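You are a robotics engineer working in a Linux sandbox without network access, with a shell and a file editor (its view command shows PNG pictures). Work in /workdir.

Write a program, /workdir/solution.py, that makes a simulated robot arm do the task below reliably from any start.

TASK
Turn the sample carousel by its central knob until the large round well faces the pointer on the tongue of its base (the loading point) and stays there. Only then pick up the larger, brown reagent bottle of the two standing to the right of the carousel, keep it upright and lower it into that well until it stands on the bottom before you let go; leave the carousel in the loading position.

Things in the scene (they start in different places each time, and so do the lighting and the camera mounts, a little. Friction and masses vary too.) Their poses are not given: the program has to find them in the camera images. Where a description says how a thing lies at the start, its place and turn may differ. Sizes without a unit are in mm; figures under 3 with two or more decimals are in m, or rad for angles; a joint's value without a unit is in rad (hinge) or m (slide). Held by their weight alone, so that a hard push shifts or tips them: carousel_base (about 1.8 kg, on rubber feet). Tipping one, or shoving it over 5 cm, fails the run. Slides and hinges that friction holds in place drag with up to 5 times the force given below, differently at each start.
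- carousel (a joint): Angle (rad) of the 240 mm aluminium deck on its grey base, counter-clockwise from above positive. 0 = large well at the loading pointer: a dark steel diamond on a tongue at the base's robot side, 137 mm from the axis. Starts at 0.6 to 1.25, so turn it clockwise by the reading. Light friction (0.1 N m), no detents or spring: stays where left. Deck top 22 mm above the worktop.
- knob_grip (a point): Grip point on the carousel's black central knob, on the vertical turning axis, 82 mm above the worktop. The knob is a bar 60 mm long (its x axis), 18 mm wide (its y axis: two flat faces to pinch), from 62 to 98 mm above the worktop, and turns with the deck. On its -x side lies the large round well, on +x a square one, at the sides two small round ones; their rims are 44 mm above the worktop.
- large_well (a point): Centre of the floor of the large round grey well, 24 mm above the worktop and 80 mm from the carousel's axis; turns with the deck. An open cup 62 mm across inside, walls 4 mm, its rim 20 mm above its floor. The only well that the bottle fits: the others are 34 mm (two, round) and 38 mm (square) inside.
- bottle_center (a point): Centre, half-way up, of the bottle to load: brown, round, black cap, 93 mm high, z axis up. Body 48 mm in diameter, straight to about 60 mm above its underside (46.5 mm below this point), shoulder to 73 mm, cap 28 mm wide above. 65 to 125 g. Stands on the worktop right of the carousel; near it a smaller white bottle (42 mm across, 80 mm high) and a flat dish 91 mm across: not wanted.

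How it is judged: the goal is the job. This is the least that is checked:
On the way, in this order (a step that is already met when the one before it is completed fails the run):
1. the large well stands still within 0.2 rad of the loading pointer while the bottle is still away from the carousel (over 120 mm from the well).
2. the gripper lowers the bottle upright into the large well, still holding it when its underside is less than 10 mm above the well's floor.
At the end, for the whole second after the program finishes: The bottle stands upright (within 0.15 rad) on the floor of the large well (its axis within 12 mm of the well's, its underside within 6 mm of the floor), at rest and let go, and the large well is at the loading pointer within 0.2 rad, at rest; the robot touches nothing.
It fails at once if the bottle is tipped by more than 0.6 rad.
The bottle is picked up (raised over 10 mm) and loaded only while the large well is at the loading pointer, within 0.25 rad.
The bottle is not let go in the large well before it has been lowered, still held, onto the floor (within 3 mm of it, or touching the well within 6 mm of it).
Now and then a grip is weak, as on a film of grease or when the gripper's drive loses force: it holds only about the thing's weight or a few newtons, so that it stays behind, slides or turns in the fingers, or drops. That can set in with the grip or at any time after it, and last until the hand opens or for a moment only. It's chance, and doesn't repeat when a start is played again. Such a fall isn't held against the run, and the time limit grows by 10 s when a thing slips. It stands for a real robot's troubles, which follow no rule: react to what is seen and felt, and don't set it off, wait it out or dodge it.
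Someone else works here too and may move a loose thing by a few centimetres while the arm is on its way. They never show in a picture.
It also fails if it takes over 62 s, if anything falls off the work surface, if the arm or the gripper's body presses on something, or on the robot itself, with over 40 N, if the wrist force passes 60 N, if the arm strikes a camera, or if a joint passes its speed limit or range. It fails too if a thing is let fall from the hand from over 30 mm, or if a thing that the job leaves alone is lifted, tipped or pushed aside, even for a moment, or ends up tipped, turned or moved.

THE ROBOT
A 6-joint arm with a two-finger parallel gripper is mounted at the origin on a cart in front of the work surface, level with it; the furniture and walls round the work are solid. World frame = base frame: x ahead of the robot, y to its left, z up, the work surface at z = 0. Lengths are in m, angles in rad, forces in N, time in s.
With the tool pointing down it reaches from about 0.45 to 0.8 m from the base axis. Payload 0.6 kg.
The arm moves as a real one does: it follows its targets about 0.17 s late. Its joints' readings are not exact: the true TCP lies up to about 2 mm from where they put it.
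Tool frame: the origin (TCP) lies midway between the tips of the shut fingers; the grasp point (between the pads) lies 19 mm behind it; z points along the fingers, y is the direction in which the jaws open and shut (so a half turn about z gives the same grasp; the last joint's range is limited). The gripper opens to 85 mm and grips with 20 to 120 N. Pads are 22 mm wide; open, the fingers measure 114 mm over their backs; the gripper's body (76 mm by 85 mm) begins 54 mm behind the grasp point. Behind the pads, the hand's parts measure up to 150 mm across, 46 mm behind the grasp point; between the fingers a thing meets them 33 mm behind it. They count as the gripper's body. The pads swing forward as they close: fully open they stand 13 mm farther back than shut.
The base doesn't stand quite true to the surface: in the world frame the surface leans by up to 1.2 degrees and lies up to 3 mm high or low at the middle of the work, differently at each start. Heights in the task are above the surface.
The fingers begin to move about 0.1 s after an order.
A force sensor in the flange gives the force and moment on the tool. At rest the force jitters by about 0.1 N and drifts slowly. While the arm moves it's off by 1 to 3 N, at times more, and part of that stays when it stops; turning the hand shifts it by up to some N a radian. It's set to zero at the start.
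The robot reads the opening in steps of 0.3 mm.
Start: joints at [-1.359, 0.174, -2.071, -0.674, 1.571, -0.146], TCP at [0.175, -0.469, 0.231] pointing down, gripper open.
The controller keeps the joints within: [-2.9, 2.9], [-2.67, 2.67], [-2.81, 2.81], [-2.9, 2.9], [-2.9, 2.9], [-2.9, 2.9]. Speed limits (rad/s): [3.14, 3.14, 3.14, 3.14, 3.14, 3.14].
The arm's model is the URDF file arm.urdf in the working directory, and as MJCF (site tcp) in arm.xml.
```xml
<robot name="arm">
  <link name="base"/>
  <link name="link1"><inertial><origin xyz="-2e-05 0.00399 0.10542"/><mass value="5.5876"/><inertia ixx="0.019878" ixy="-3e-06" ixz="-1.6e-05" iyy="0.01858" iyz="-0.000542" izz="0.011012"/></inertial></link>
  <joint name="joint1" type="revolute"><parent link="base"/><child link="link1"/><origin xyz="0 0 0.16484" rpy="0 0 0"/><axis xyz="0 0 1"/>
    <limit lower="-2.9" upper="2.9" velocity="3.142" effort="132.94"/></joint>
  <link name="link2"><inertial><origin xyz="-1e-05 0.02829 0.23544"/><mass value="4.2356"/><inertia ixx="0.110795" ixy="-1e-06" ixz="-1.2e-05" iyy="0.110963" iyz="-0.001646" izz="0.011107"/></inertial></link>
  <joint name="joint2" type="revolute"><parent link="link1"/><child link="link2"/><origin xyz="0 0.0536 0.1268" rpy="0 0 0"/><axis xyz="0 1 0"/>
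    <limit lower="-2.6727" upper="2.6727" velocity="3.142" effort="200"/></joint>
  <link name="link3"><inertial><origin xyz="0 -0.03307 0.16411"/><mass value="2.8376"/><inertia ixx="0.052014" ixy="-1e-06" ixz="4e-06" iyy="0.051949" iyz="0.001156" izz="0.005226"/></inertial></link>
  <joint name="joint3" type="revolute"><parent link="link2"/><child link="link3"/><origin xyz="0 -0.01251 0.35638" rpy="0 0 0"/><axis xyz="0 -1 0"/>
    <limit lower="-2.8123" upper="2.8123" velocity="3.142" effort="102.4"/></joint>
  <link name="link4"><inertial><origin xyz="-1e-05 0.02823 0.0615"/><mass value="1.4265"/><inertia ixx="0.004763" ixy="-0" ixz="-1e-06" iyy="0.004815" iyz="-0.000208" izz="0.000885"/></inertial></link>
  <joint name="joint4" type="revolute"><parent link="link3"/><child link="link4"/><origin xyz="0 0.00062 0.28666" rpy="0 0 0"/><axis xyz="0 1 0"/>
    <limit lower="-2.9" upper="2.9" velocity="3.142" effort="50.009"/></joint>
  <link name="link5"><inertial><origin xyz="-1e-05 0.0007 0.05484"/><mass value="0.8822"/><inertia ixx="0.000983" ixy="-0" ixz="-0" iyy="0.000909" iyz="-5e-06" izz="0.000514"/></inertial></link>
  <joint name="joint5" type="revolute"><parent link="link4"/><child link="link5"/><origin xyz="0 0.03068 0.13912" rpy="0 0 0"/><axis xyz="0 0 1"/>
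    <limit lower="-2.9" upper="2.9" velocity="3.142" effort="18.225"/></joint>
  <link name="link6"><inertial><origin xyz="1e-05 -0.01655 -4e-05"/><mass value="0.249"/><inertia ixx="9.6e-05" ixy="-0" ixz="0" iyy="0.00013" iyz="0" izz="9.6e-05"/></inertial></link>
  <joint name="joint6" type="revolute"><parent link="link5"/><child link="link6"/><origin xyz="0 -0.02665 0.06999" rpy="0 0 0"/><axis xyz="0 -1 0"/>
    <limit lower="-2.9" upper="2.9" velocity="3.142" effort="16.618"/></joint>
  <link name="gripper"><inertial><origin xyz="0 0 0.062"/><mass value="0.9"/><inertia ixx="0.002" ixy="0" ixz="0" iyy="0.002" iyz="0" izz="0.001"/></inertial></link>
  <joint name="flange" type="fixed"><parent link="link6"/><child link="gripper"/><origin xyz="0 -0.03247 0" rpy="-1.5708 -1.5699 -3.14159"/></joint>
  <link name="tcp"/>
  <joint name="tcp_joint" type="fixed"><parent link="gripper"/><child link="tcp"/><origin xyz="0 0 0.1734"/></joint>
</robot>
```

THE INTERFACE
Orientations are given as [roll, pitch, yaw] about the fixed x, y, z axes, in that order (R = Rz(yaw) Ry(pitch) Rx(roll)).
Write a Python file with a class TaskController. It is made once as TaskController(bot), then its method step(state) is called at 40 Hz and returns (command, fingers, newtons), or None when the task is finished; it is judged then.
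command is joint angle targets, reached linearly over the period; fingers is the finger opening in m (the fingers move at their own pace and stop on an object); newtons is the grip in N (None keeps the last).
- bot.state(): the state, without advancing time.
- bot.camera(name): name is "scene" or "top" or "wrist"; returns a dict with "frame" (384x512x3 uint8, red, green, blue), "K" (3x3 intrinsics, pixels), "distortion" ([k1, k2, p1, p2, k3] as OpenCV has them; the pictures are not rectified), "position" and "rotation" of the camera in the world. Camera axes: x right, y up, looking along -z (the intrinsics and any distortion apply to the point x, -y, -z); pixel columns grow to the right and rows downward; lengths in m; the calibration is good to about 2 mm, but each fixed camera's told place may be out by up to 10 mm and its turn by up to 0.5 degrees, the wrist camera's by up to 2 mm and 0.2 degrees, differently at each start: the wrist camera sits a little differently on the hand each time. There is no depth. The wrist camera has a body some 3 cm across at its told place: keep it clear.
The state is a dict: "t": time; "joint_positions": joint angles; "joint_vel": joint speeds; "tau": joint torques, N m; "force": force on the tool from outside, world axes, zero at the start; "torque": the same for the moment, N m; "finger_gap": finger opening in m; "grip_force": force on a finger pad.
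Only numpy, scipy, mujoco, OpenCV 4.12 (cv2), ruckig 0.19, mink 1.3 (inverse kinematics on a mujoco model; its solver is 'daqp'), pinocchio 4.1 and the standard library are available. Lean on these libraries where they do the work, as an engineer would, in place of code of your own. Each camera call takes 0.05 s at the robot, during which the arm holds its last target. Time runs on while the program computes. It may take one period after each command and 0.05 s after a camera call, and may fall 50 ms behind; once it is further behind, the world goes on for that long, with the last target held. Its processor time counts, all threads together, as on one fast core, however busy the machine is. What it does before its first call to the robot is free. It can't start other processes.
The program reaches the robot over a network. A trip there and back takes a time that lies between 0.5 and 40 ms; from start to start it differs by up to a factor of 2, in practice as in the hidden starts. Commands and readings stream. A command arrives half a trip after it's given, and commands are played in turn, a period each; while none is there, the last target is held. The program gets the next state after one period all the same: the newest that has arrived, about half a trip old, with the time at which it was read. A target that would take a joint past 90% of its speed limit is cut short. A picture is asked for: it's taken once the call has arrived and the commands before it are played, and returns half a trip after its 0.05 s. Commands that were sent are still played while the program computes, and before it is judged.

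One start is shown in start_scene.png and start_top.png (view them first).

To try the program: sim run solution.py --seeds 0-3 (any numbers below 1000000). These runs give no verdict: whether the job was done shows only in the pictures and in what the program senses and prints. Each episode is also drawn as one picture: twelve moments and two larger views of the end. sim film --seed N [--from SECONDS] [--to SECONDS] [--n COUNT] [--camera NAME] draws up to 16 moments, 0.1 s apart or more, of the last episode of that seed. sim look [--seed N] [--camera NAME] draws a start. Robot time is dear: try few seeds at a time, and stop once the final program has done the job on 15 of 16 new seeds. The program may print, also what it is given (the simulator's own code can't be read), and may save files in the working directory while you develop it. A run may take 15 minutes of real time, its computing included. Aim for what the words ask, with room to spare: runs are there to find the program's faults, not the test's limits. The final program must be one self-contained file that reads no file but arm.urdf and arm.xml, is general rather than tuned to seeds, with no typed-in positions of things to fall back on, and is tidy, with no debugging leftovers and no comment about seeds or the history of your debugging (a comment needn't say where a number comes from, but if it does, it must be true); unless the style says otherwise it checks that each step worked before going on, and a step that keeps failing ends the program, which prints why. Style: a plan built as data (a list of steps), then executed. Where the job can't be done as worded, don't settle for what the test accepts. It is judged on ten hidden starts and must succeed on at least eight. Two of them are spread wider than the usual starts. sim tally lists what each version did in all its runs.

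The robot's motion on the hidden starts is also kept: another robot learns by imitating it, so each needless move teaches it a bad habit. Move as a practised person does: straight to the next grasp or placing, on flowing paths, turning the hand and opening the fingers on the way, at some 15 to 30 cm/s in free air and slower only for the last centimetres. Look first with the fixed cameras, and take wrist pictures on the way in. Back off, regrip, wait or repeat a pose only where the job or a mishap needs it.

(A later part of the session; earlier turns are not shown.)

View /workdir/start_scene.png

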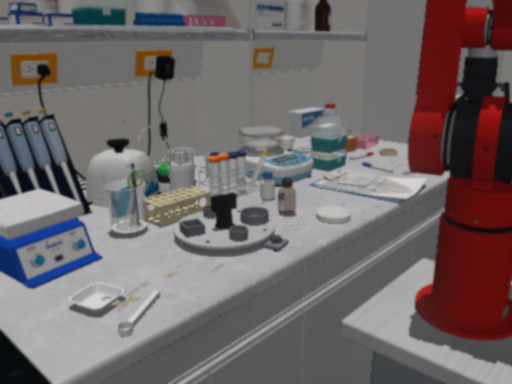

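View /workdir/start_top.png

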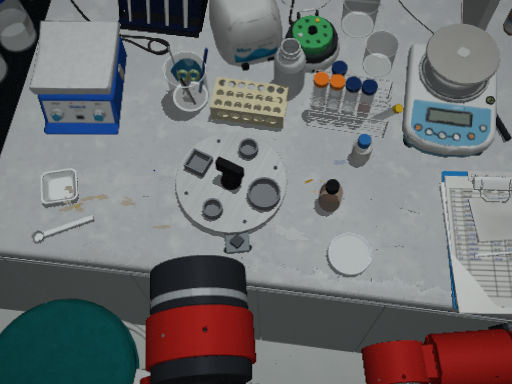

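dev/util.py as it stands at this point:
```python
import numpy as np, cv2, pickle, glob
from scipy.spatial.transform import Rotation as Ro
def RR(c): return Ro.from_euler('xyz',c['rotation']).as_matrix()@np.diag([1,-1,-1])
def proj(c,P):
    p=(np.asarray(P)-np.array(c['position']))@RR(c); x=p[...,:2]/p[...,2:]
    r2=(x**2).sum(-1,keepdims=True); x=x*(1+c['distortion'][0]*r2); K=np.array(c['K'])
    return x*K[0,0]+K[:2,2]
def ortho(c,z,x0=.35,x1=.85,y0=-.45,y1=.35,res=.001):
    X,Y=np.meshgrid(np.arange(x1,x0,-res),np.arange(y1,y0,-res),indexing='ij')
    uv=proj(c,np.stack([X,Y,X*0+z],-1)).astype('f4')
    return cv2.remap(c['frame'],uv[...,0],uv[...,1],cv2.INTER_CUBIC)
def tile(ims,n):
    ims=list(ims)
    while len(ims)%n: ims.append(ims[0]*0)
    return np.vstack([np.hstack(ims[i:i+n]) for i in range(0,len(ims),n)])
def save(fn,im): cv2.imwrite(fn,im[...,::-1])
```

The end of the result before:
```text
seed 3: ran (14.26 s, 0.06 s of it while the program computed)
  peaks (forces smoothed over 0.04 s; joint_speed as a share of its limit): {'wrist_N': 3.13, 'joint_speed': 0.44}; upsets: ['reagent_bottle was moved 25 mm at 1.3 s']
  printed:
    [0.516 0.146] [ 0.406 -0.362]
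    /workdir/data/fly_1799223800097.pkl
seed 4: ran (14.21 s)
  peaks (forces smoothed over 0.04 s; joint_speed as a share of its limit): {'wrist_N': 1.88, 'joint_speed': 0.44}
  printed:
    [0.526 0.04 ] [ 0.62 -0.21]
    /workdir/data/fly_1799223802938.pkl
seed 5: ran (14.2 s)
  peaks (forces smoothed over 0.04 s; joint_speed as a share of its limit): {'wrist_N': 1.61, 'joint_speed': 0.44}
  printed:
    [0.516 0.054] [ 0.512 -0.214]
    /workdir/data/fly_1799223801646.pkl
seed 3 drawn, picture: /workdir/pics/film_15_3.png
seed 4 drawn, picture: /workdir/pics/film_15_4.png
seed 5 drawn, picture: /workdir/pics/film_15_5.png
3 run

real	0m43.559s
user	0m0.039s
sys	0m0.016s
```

```bash
cd /workdir/dev; cat > v2.py <<'E'
from util import *
import mujoco
np.set_printoptions(precision=4,suppress=True,linewidth=150)
m=mujoco.MjModel.from_xml_path('../arm.xml');dd=mujoco.MjData(m)
def fk(q):
    dd.qpos[:]=q;mujoco.mj_kinematics(m,dd);return dd.site_xpos[0].copy(),dd.site_xmat[0].reshape(3,3).copy()
for k,f in enumerate(sorted(glob.glob('../data/fly*'))):
    log,pics=pickle.load(open(f,'rb'))
    save('../pics/w%d.png'%k,tile([p['frame'] for p in pics[2:]],4))
    print(f)
    for i in range(0,len(log),14):
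        st,q,g=log[i]; print(round(st['t'],3),(fk(st['joint_positions'])[0]-fk(log[max(i-8,0)][1])[0])*1e3,st['force'],st['finger_gap'])
    for p in pics[2:]:
        i=p['i']; P,R=fk(p['st']['joint_positions'])
        print(p['name'],round(log[i-1][0]['t'],3),round(p['st']['t'],3),round(log[min(i,len(log)-1)][0]['t'],3),R.T@(p['position']-P))
E
python v2.py
```

View /workdir/pics/w0.png

View /workdir/pics/film_15_3.png

```text
../data/fly_1799223800097.pkl
0.0 [-0.0012 -0.0022  0.    ] [0. 0. 0.] 0.085544
0.458 [-0.0256  1.5736 -1.6591] [-0.4999 -0.6547 -0.477 ] 0.084952
0.808 [ 1.5686  2.9549 -0.1362] [-0.5266 -0.2065 -1.7916] 0.084952
1.158 [3.1095 4.68   0.3764] [-0.1802 -0.0244 -1.1728] 0.084952
1.508 [4.4879 5.1938 1.2235] [-1.4721 -1.253  -1.738 ] 0.084952
1.858 [5.058  5.0595 1.3841] [-1.2447 -1.5136 -0.2718] 0.084952
2.258 [3.6267 5.0825 0.9991] [ 0.0064  0.0996 -1.2643] 0.084952
2.658 [2.199  3.5574 0.9168] [-0.7319 -0.1064 -2.179 ] 0.084952
3.067 [0.794  2.172  0.5893] [-2.7199 -1.3317  0.1009] 0.084952
3.467 [ 0.0964  0.3403 -0.022 ] [-2.232  -0.3739 -0.9042] 0.084952
3.817 [-0.3706 -0.6486 -0.0957] [-1.6004 -0.6335 -0.2257] 0.084952
4.167 [ 1.0914  0.0422 -1.3246] [-1.6656 -0.3743  0.3914] 0.084952
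4.567 [ 0.9789  0.0558 -3.4735] [-1.8911 -0.0479  0.5692] 0.084952
4.917 [-0.0211 -0.0457  0.7241] [-2.3756 -0.6051 -1.1159] 0.084952
5.267 [0.2458 0.0422 0.4459] [-1.7304 -0.5453 -0.8841] 0.084952
5.617 [0.0428 0.0262 0.0757] [-1.7089 -0.5349 -0.775 ] 0.084952
6.025 [0.0008 0.0215 0.0035] [-1.6179 -0.6606 -0.2598] 0.084952
6.375 [ 0.0767  0.0358 -0.3513] [-2.1149  0.1279 -1.0519] 0.050024
6.725 [ 0.0195  0.0189 -0.1804] [-1.0761  0.5031 -0.7142] 0.050024
7.125 [-0.0256  0.0082  0.0899] [-1.3038 -0.0723 -0.7922] 0.044104
7.475 [-3.7596 -0.0044 -0.1212] [-0.0382  0.4279 -0.6333] 0.02812
7.825 [-0.4464  0.2016  0.3919] [-1.7671 -0.5285 -0.2505] 0.02812
8.175 [0.8708 0.0335 0.2388] [-1.0948 -0.1306 -0.9996] 0.02812
8.525 [ 0.1045 -0.0114  0.0171] [-0.8962 -0.0844 -0.8221] 0.02812
8.875 [0.0171 0.0004 0.0061] [-1.1821 -0.2315 -0.7714] 0.02812
9.383 [-0.3635 -1.9792  0.2315] [-1.5213  0.9591 -1.0241] 0.048839999999999995
9.733 [  0.9931 -12.5906   1.8973] [-1.11    0.8429 -0.1613] 0.060087999999999996
10.192 [  0.9588 -40.5028   5.194 ] [-1.3254 -2.5974  0.0867] 0.060087999999999996
10.592 [ -0.6334 -10.5631   0.9675] [-1.5845 -0.1111 -0.6788] 0.060087999999999996
10.942 [-0.4533  2.4758 -0.7086] [-1.2941 -0.0096 -0.5082] 0.060087999999999996
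11.292 [ 0.4273 -0.0219 -2.5734] [-2.0551  0.2945 -0.4238] 0.060087999999999996
11.692 [ 0.0334  0.0618 -1.1224] [-1.2928  0.5729 -0.8524] 0.060087999999999996
12.042 [ 0.2144 -0.2303  0.7622] [-1.4821  0.3385 -0.4971] 0.060087999999999996
12.392 [ 0.079  -0.0594  0.1747] [-1.2577  0.3284 -0.3336] 0.060087999999999996
12.742 [ 0.0203 -0.0011  0.0211] [-1.6446  0.2219 -0.3342] 0.060087999999999996
wrist 1.833 1.908 1.858 [ 0.0756  0.021  -0.1417]
wrist 2.233 2.308 2.258 [ 0.0697  0.0178 -0.1418]
wrist 2.633 2.717 2.658 [ 0.0677  0.0111 -0.1415]
wrist 3.042 3.117 3.067 [ 0.0704  0.0052 -0.1418]
wrist 4.292 4.367 4.317 [ 0.079  -0.0011 -0.1479]
wrist 5.842 5.925 5.867 [ 0.0791 -0.0011 -0.1417]
wrist 6.9 6.975 6.925 [ 0.0791 -0.0025 -0.1419]
wrist 8.95 9.025 8.975 [ 0.0791 -0.0011 -0.1417]
top 8.95 9.083 8.975 [-0.4594  0.2592 -1.1595]
scene 8.95 9.133 8.975 [-0.6444 -0.589  -0.3067]
wrist 9.708 9.783 9.733 [ 0.0801 -0.024  -0.1394]
wrist 10.058 10.142 10.083 [ 0.0806 -0.0308 -0.1382]
wrist 10.417 10.492 10.442 [ 0.0806 -0.021  -0.1399]
wrist 11.267 11.342 11.292 [ 0.0792 -0.0011 -0.1467]
wrist 12.817 12.9 12.817 [ 0.0791 -0.0011 -0.1417]
../data/fly_1799223801646.pkl
0.0 [-0.0012 -0.0019  0.    ] [0. 0. 0.] 0.085544
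0.458 [-0.0607  1.4124 -0.8759] [ 0.1775 -0.068   0.3602] 0.084952
0.808 [ 1.5392  2.5299 -0.1127] [-0.4227  0.4516 -0.684 ] 0.084952
1.158 [3.05   4.0098 0.2245] [-1.1131 -0.6126  0.7712] 0.084952
1.508 [4.0985 4.7407 0.6253] [-1.1177 -1.8613  0.5031] 0.084952
1.858 [4.4438 4.6426 0.8009] [-1.286  -1.6912 -0.016 ] 0.084952
2.258 [3.4477 4.7168 0.7879] [-2.0705 -2.866  -0.3217] 0.084952
2.658 [2.1152 3.4682 0.71  ] [-1.0004 -2.7437  0.1568] 0.084952
3.067 [0.8632 2.2375 0.5833] [-1.3848 -3.9197 -0.31  ] 0.084952
3.467 [ 0.1405  0.3585 -0.0156] [-1.7866 -4.2531 -0.6956] 0.084952
3.817 [-0.3656 -0.5046 -0.0704] [-1.0085 -4.402  -0.6553] 0.084952
4.167 [ 1.083  -0.1434 -1.3853] [-1.0478 -4.0583  1.2049] 0.084952
4.567 [ 1.0305 -0.1122 -3.457 ] [-0.5159 -3.6826  0.9262] 0.084952
4.917 [-0.0025 -0.0386  0.7015] [-1.0506 -3.8273 -0.1659] 0.084952
5.267 [ 0.2622 -0.0496  0.4384] [-0.8982 -3.6666  0.7273] 0.084952
5.617 [0.0403 0.0388 0.0681] [-0.6433 -4.3738 -0.0552] 0.084952
6.025 [0.0056 0.0366 0.0108] [-0.7701 -3.9203  0.2399] 0.084952
6.375 [ 0.0744  0.0439 -0.3579] [-1.115  -3.4403  0.2311] 0.050024
6.725 [ 0.0249  0.0417 -0.1789] [-2.0556 -3.6325  1.1752] 0.050024
7.125 [-0.0204  0.0383  0.0971] [-1.5513 -2.6384  0.4921] 0.044104
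7.475 [-3.8127  0.4655 -0.1216] [-0.1845 -2.3876 -0.1439] 0.02812
7.825 [-0.4533  0.5131  0.3726] [-1.4866 -2.3619 -0.4897] 0.02812
8.175 [0.8715 0.103  0.241 ] [-1.383  -2.3477  0.1369] 0.02812
8.525 [ 0.1053 -0.0045  0.0175] [-0.8602 -2.2126 -0.0395] 0.02812
8.875 [ 0.017  -0.0055  0.005 ] [-1.1458 -1.854   0.2471] 0.02812
9.383 [ 0.1138 -1.2605  0.1784] [-1.6779 -1.3063  0.2449] 0.048839999999999995
9.733 [ 1.8839 -6.5676  0.8942] [-0.7752 -1.2498  0.3262] 0.060087999999999996
10.192 [  6.1686 -20.0736   4.1269] [-0.6624 -3.6665  0.455 ] 0.060087999999999996
10.592 [ 0.9057 -6.346   0.7551] [-1.6818 -2.2162  0.117 ] 0.060087999999999996
10.942 [-0.6239  1.1848 -0.5688] [-1.503  -2.525  -0.3524] 0.060087999999999996
11.292 [ 0.3711 -0.0156 -2.6574] [-2.0264 -1.2965  0.0934] 0.060087999999999996
11.7 [-0.0877  0.0413 -1.2145] [-1.4556 -1.8748  0.5061] 0.060087999999999996
12.05 [ 0.2617 -0.1628  0.7592] [-1.3534 -2.0396  0.5309] 0.060087999999999996
12.4 [ 0.078  -0.0497  0.1711] [-1.3462 -2.3821  0.4481] 0.060087999999999996
12.75 [0.0226 0.0072 0.0233] [-1.6131 -2.2886  0.2504] 0.060087999999999996
wrist 1.833 1.908 1.858 [ 0.0748  0.0188 -0.1418]
wrist 2.233 2.308 2.258 [ 0.0698  0.0155 -0.1418]
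wrist 2.633 2.717 2.658 [ 0.0685  0.0094 -0.1416]
wrist 3.042 3.117 3.067 [ 0.0712  0.0041 -0.1418]
wrist 4.292 4.367 4.317 [ 0.0791 -0.0011 -0.1479]
wrist 5.842 5.925 5.867 [ 0.0791 -0.0011 -0.1417]
wrist 6.9 6.975 6.925 [ 0.0791 -0.0025 -0.1419]
wrist 8.95 9.025 8.975 [ 0.0791 -0.0011 -0.1417]
top 8.95 9.083 8.975 [-0.4591  0.1754 -1.1701]
scene 8.95 9.133 8.975 [-0.6315 -0.6906 -0.3229]
wrist 9.708 9.792 9.733 [ 0.075  -0.0151 -0.139 ]
wrist 10.067 10.142 10.092 [ 0.0746 -0.0168 -0.1388]
wrist 10.417 10.492 10.442 [ 0.0762 -0.0117 -0.1398]
wrist 11.267 11.35 11.292 [ 0.0792 -0.0011 -0.1475]
wrist 12.825 12.9 12.825 [ 0.0791 -0.0011 -0.1417]
../data/fly_1799223802938.pkl
0.0 [-0.0013 -0.0018  0.    ] [0. 0. 0.] 0.085544
0.458 [ 0.0286  0.803  -1.272 ] [-0.1184  0.1111 -0.5784] 0.084952
0.808 [ 1.6025  2.3301 -0.0888] [ 0.4269 -0.573   1.0209] 0.084952
1.158 [3.1159 3.8946 0.2261] [-0.1292 -0.2596  1.0661] 0.084952
1.508 [4.1644 4.6068 0.6084] [ 1.3033 -1.255  -1.849 ] 0.084952
1.858 [4.4892 4.5207 0.7828] [ 3.5501 -0.6715  0.4922] 0.084952
2.258 [3.5198 4.6743 0.7877] [ 3.2728 -1.8785 -0.5335] 0.084952
2.667 [2.4354 3.4637 0.9182] [ 4.064  -1.1817  0.4712] 0.084952
3.067 [0.8531 2.231  0.5458] [ 4.8461 -0.461  -0.9695] 0.084952
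3.467 [ 0.1412  0.3833 -0.0337] [ 5.505   0.0619 -0.5838] 0.084952
3.817 [-0.374  -0.5299 -0.0699] [5.0938 0.4827 0.2436] 0.084952
4.167 [ 1.0754 -0.1766 -1.3672] [ 4.6392 -0.9204  1.2032] 0.084952
4.575 [ 1.0597 -0.147  -3.5492] [5.385  1.0984 0.7513] 0.084952
4.925 [-0.0259 -0.0495  0.6982] [5.343  0.5441 0.1962] 0.084952
5.275 [ 0.2564 -0.0719  0.4381] [5.0785 0.4621 0.2807] 0.084952
5.625 [0.0417 0.0206 0.0688] [5.3439 0.6191 0.4103] 0.084952
6.025 [0.0038 0.0171 0.0037] [5.0501 0.5489 0.3095] 0.084952
6.375 [ 0.0774  0.0148 -0.3567] [4.8594 0.0248 0.0395] 0.050024
6.725 [ 0.0191  0.0183 -0.1858] [ 3.5377 -0.0639  0.205 ] 0.050024
7.133 [-0.0189  0.0172  0.0916] [ 3.6516 -1.3108  0.3794] 0.044104
7.483 [-3.7834  0.3945 -0.1166] [ 3.3863 -1.2554  0.5993] 0.02812
7.833 [-0.4214  0.4114  0.3895] [ 3.8407 -0.9117 -0.2777] 0.02812
8.183 [0.8753 0.0724 0.2513] [ 3.8254 -0.9421 -0.2825] 0.02812
8.533 [ 0.1088 -0.0126  0.025 ] [ 3.9483 -0.7358  0.1456] 0.02812
8.883 [ 0.0222 -0.0095  0.0116] [ 3.8021 -0.6757  0.077 ] 0.02812
9.392 [ 0.2578 -1.1062  0.0145] [ 3.37   -0.436   0.1405] 0.048839999999999995
9.742 [ 4.4695 -5.8783  1.1084] [ 2.8633 -0.9637  0.9852] 0.060087999999999996
10.2 [ 14.1648 -20.507    3.328 ] [ 4.4697 -1.4834  1.243 ] 0.060087999999999996
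10.6 [ 2.6566 -6.2318 -1.3081] [ 3.2881 -1.5559 -0.5765] 0.060087999999999996
10.95 [-1.3708  0.8132 -1.6321] [ 3.4936 -0.582   0.2094] 0.060087999999999996
11.3 [ 0.3742  0.0298 -2.503 ] [ 2.9318 -0.9679  0.4769] 0.060087999999999996
11.708 [-0.4392  0.223  -1.6838] [ 3.9706 -0.5601 -0.256 ] 0.060087999999999996
12.058 [ 0.2595 -0.0767  0.8159] [ 3.2124 -0.8766  0.0676] 0.060087999999999996
12.408 [ 0.0705 -0.0714  0.1868] [ 3.5587 -0.8406  0.8343] 0.060087999999999996
12.758 [ 0.0013 -0.0441  0.0272] [ 3.61   -0.4198  0.343 ] 0.060087999999999996
wrist 1.833 1.908 1.858 [ 0.0745  0.0186 -0.1418]
wrist 2.233 2.317 2.258 [ 0.0679  0.0178 -0.1419]
wrist 2.642 2.717 2.667 [ 0.0683  0.0093 -0.1417]
wrist 3.042 3.117 3.067 [ 0.0711  0.004  -0.1419]
wrist 4.292 4.375 4.317 [ 0.0791 -0.0011 -0.148 ]
wrist 5.85 5.925 5.875 [ 0.0791 -0.0011 -0.1417]
wrist 6.9 6.983 6.925 [ 0.0791 -0.0024 -0.1419]
wrist 8.958 9.033 8.983 [ 0.0791 -0.0011 -0.1417]
top 8.958 9.092 8.983 [-0.4303  0.134  -1.1496]
scene 8.958 9.142 8.983 [-0.634  -0.7088 -0.3426]
wrist 9.717 9.792 9.742 [ 0.0712 -0.0122 -0.1395]
wrist 10.067 10.15 10.092 [ 0.0689 -0.0159 -0.1388]
wrist 10.425 10.5 10.45 [ 0.0724 -0.0111 -0.1398]
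wrist 11.275 11.358 11.3 [ 0.0793 -0.0011 -0.1478]
wrist 12.833 12.908 12.833 [ 0.0791 -0.001  -0.1417]
```

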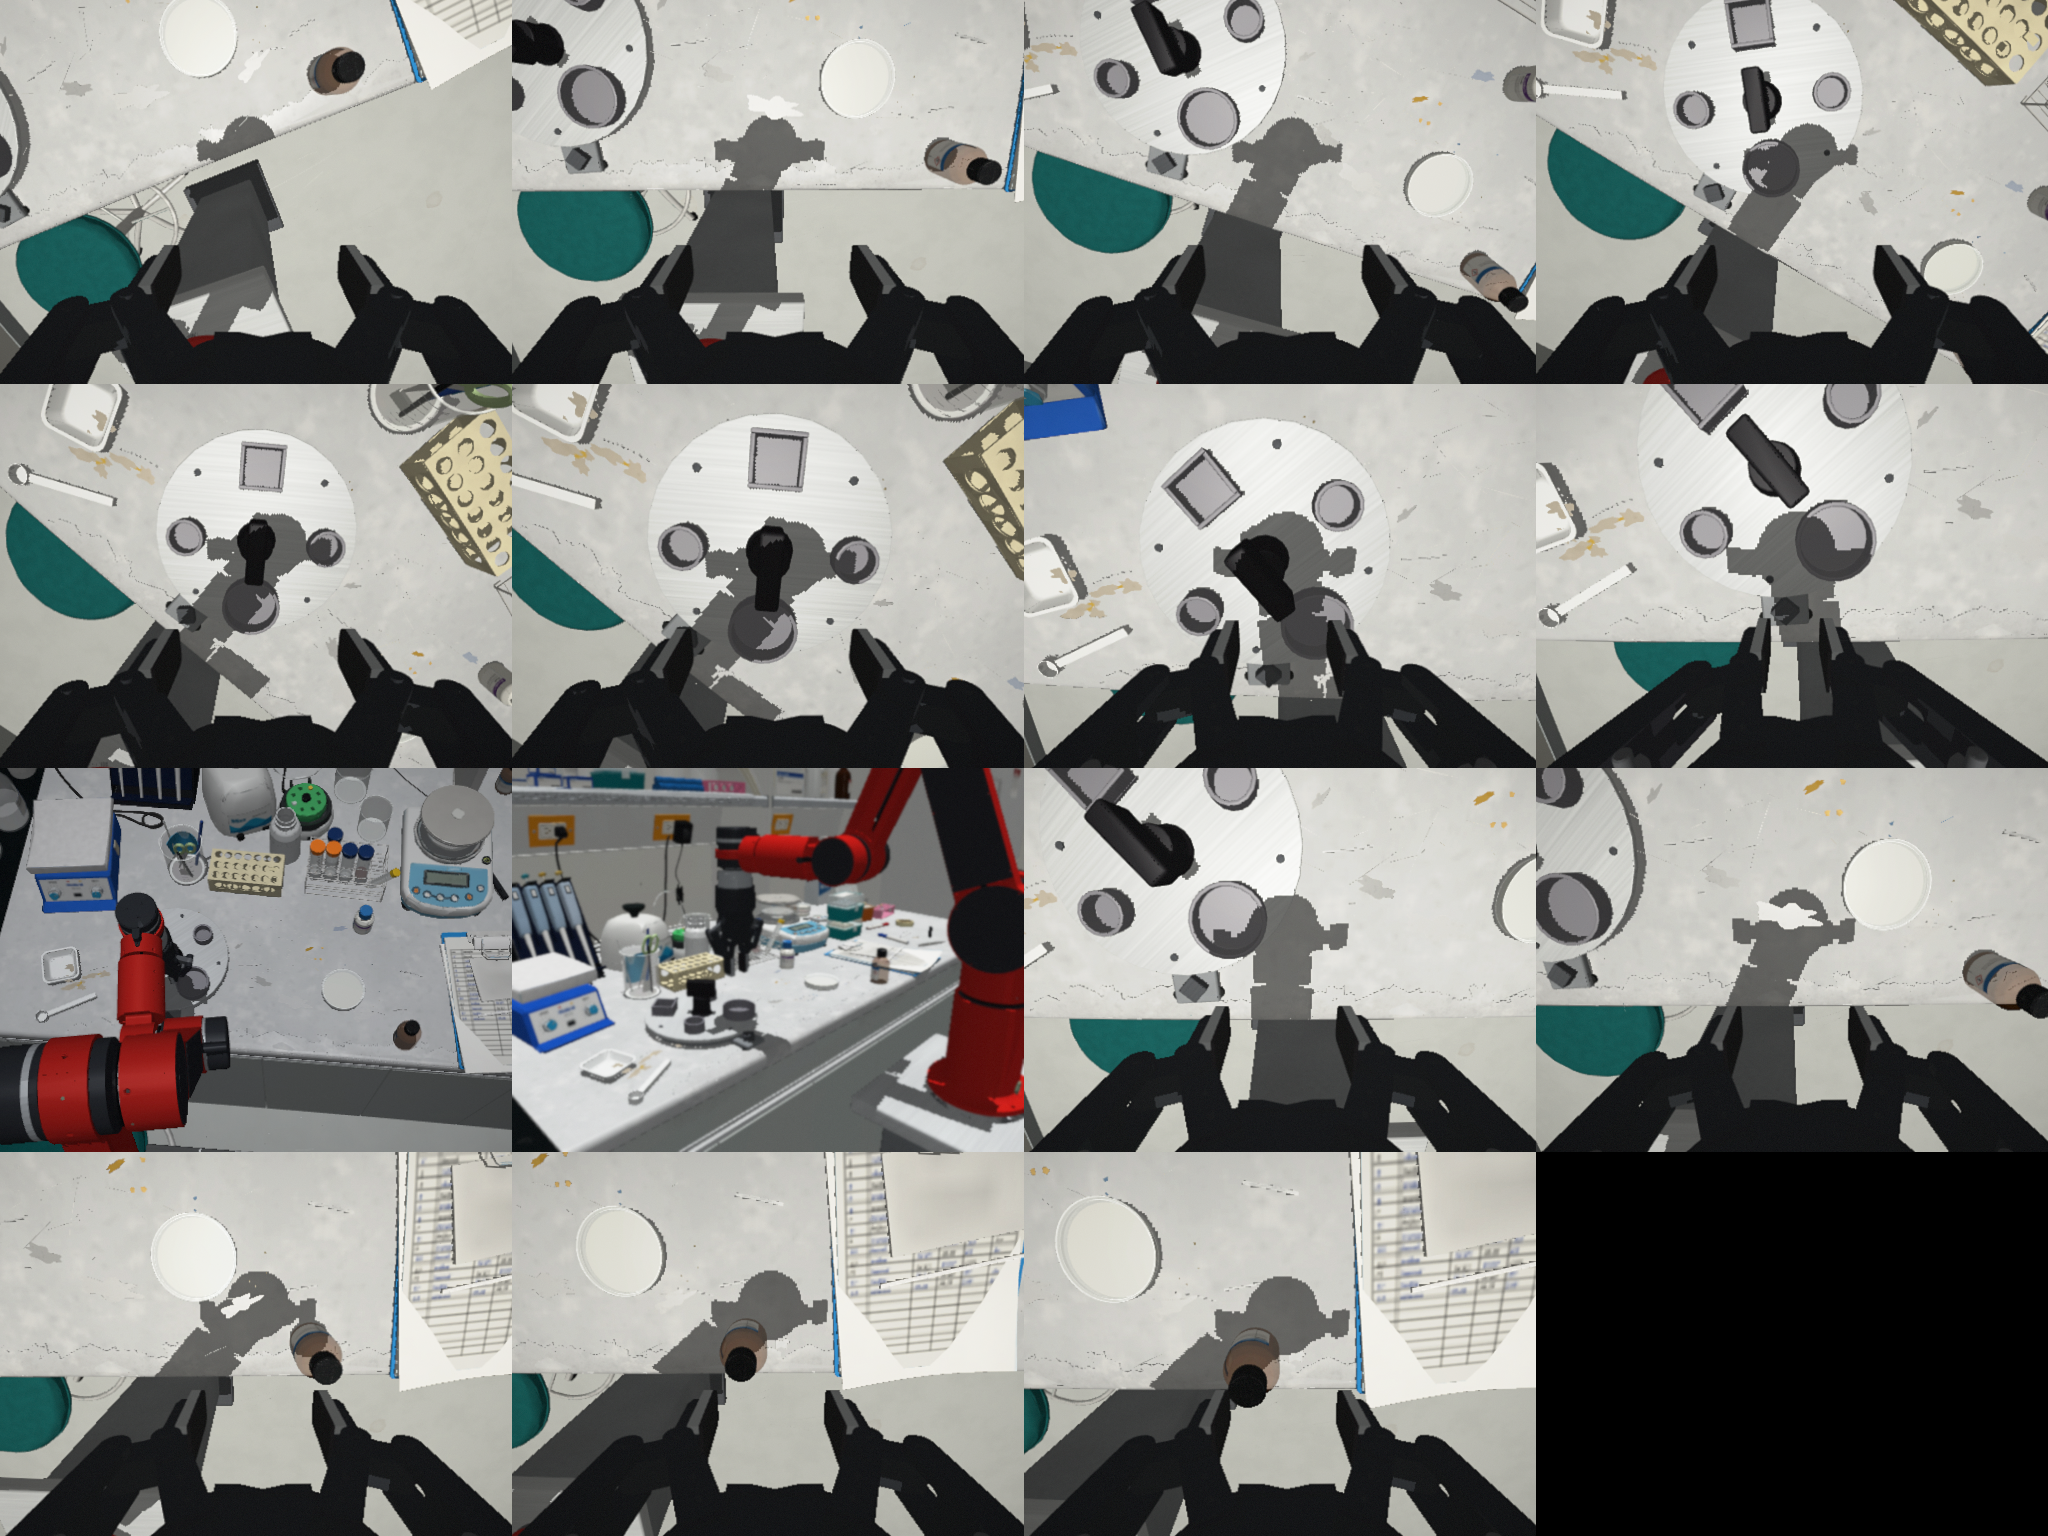

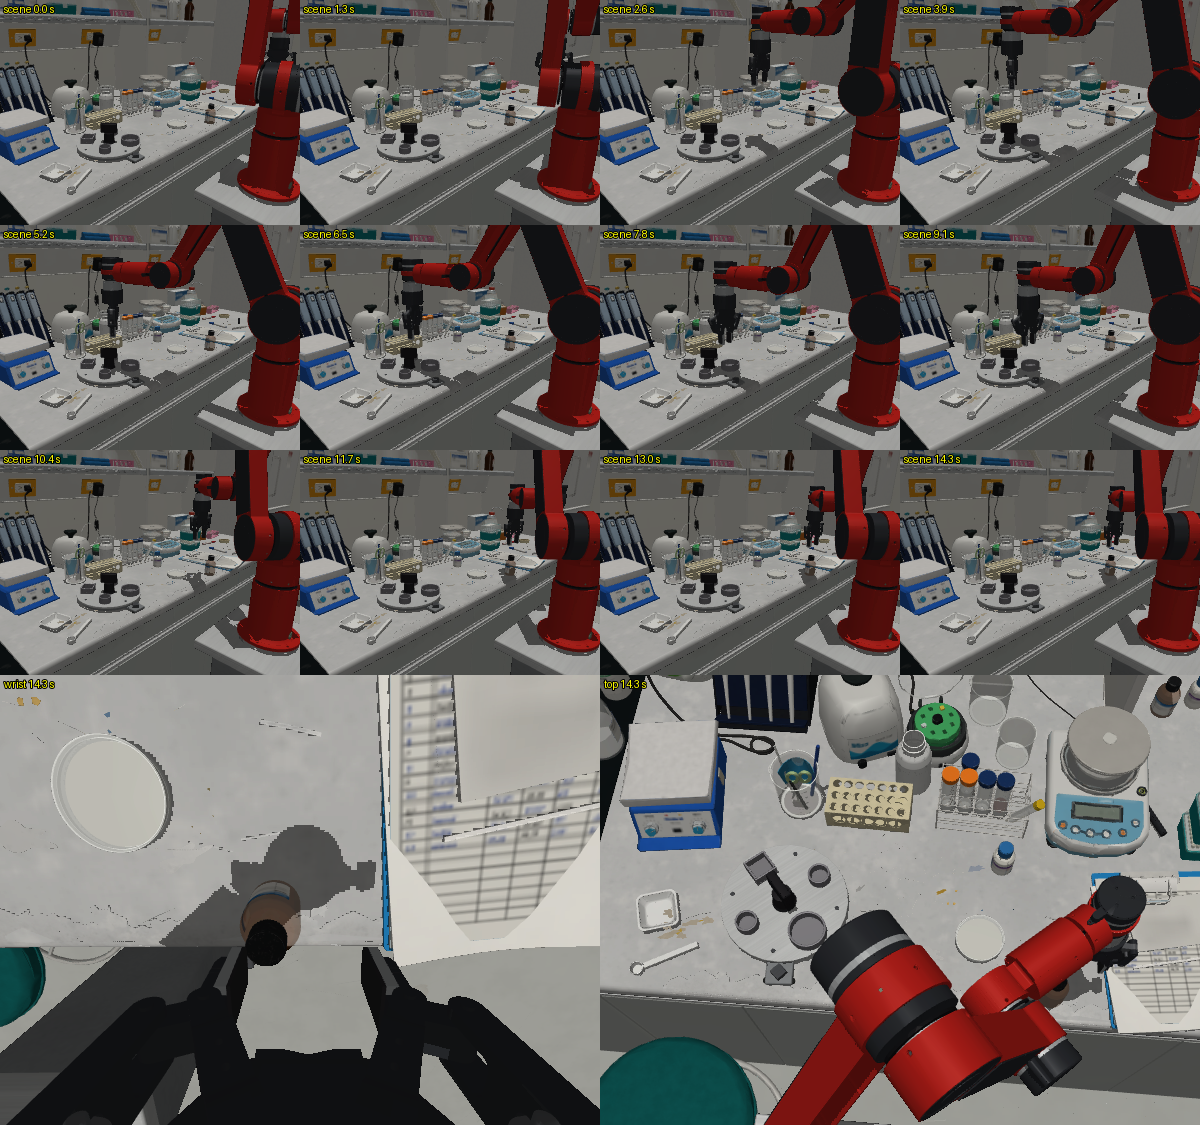

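```bash
cd /workdir/dev; cat > v3.py <<'E'
from util import *
L=[pickle.load(open(f,'rb'))[1] for f in sorted(glob.glob('../data/fly*'))]
up=lambda im,k:cv2.resize(im,None,fx=k,fy=k,interpolation=cv2.INTER_CUBIC)
save('../pics/a.png',tile([up(L[0][9]['frame'][:260,80:420],3),up(L[0][12]['frame'][:260,0:340],3),up(L[1][9]['frame'][:260,80:420],3),up(L[2][5]['frame'][:260,80:420],3)],2))
save('../pics/b.png',tile([L[k][i]['frame'] for k in (1,2) for i in (3,4,5,7,12,13,14,16)],4))
E
python v3.py
```

View /workdir/pics/a.png

View /workdir/pics/b.png

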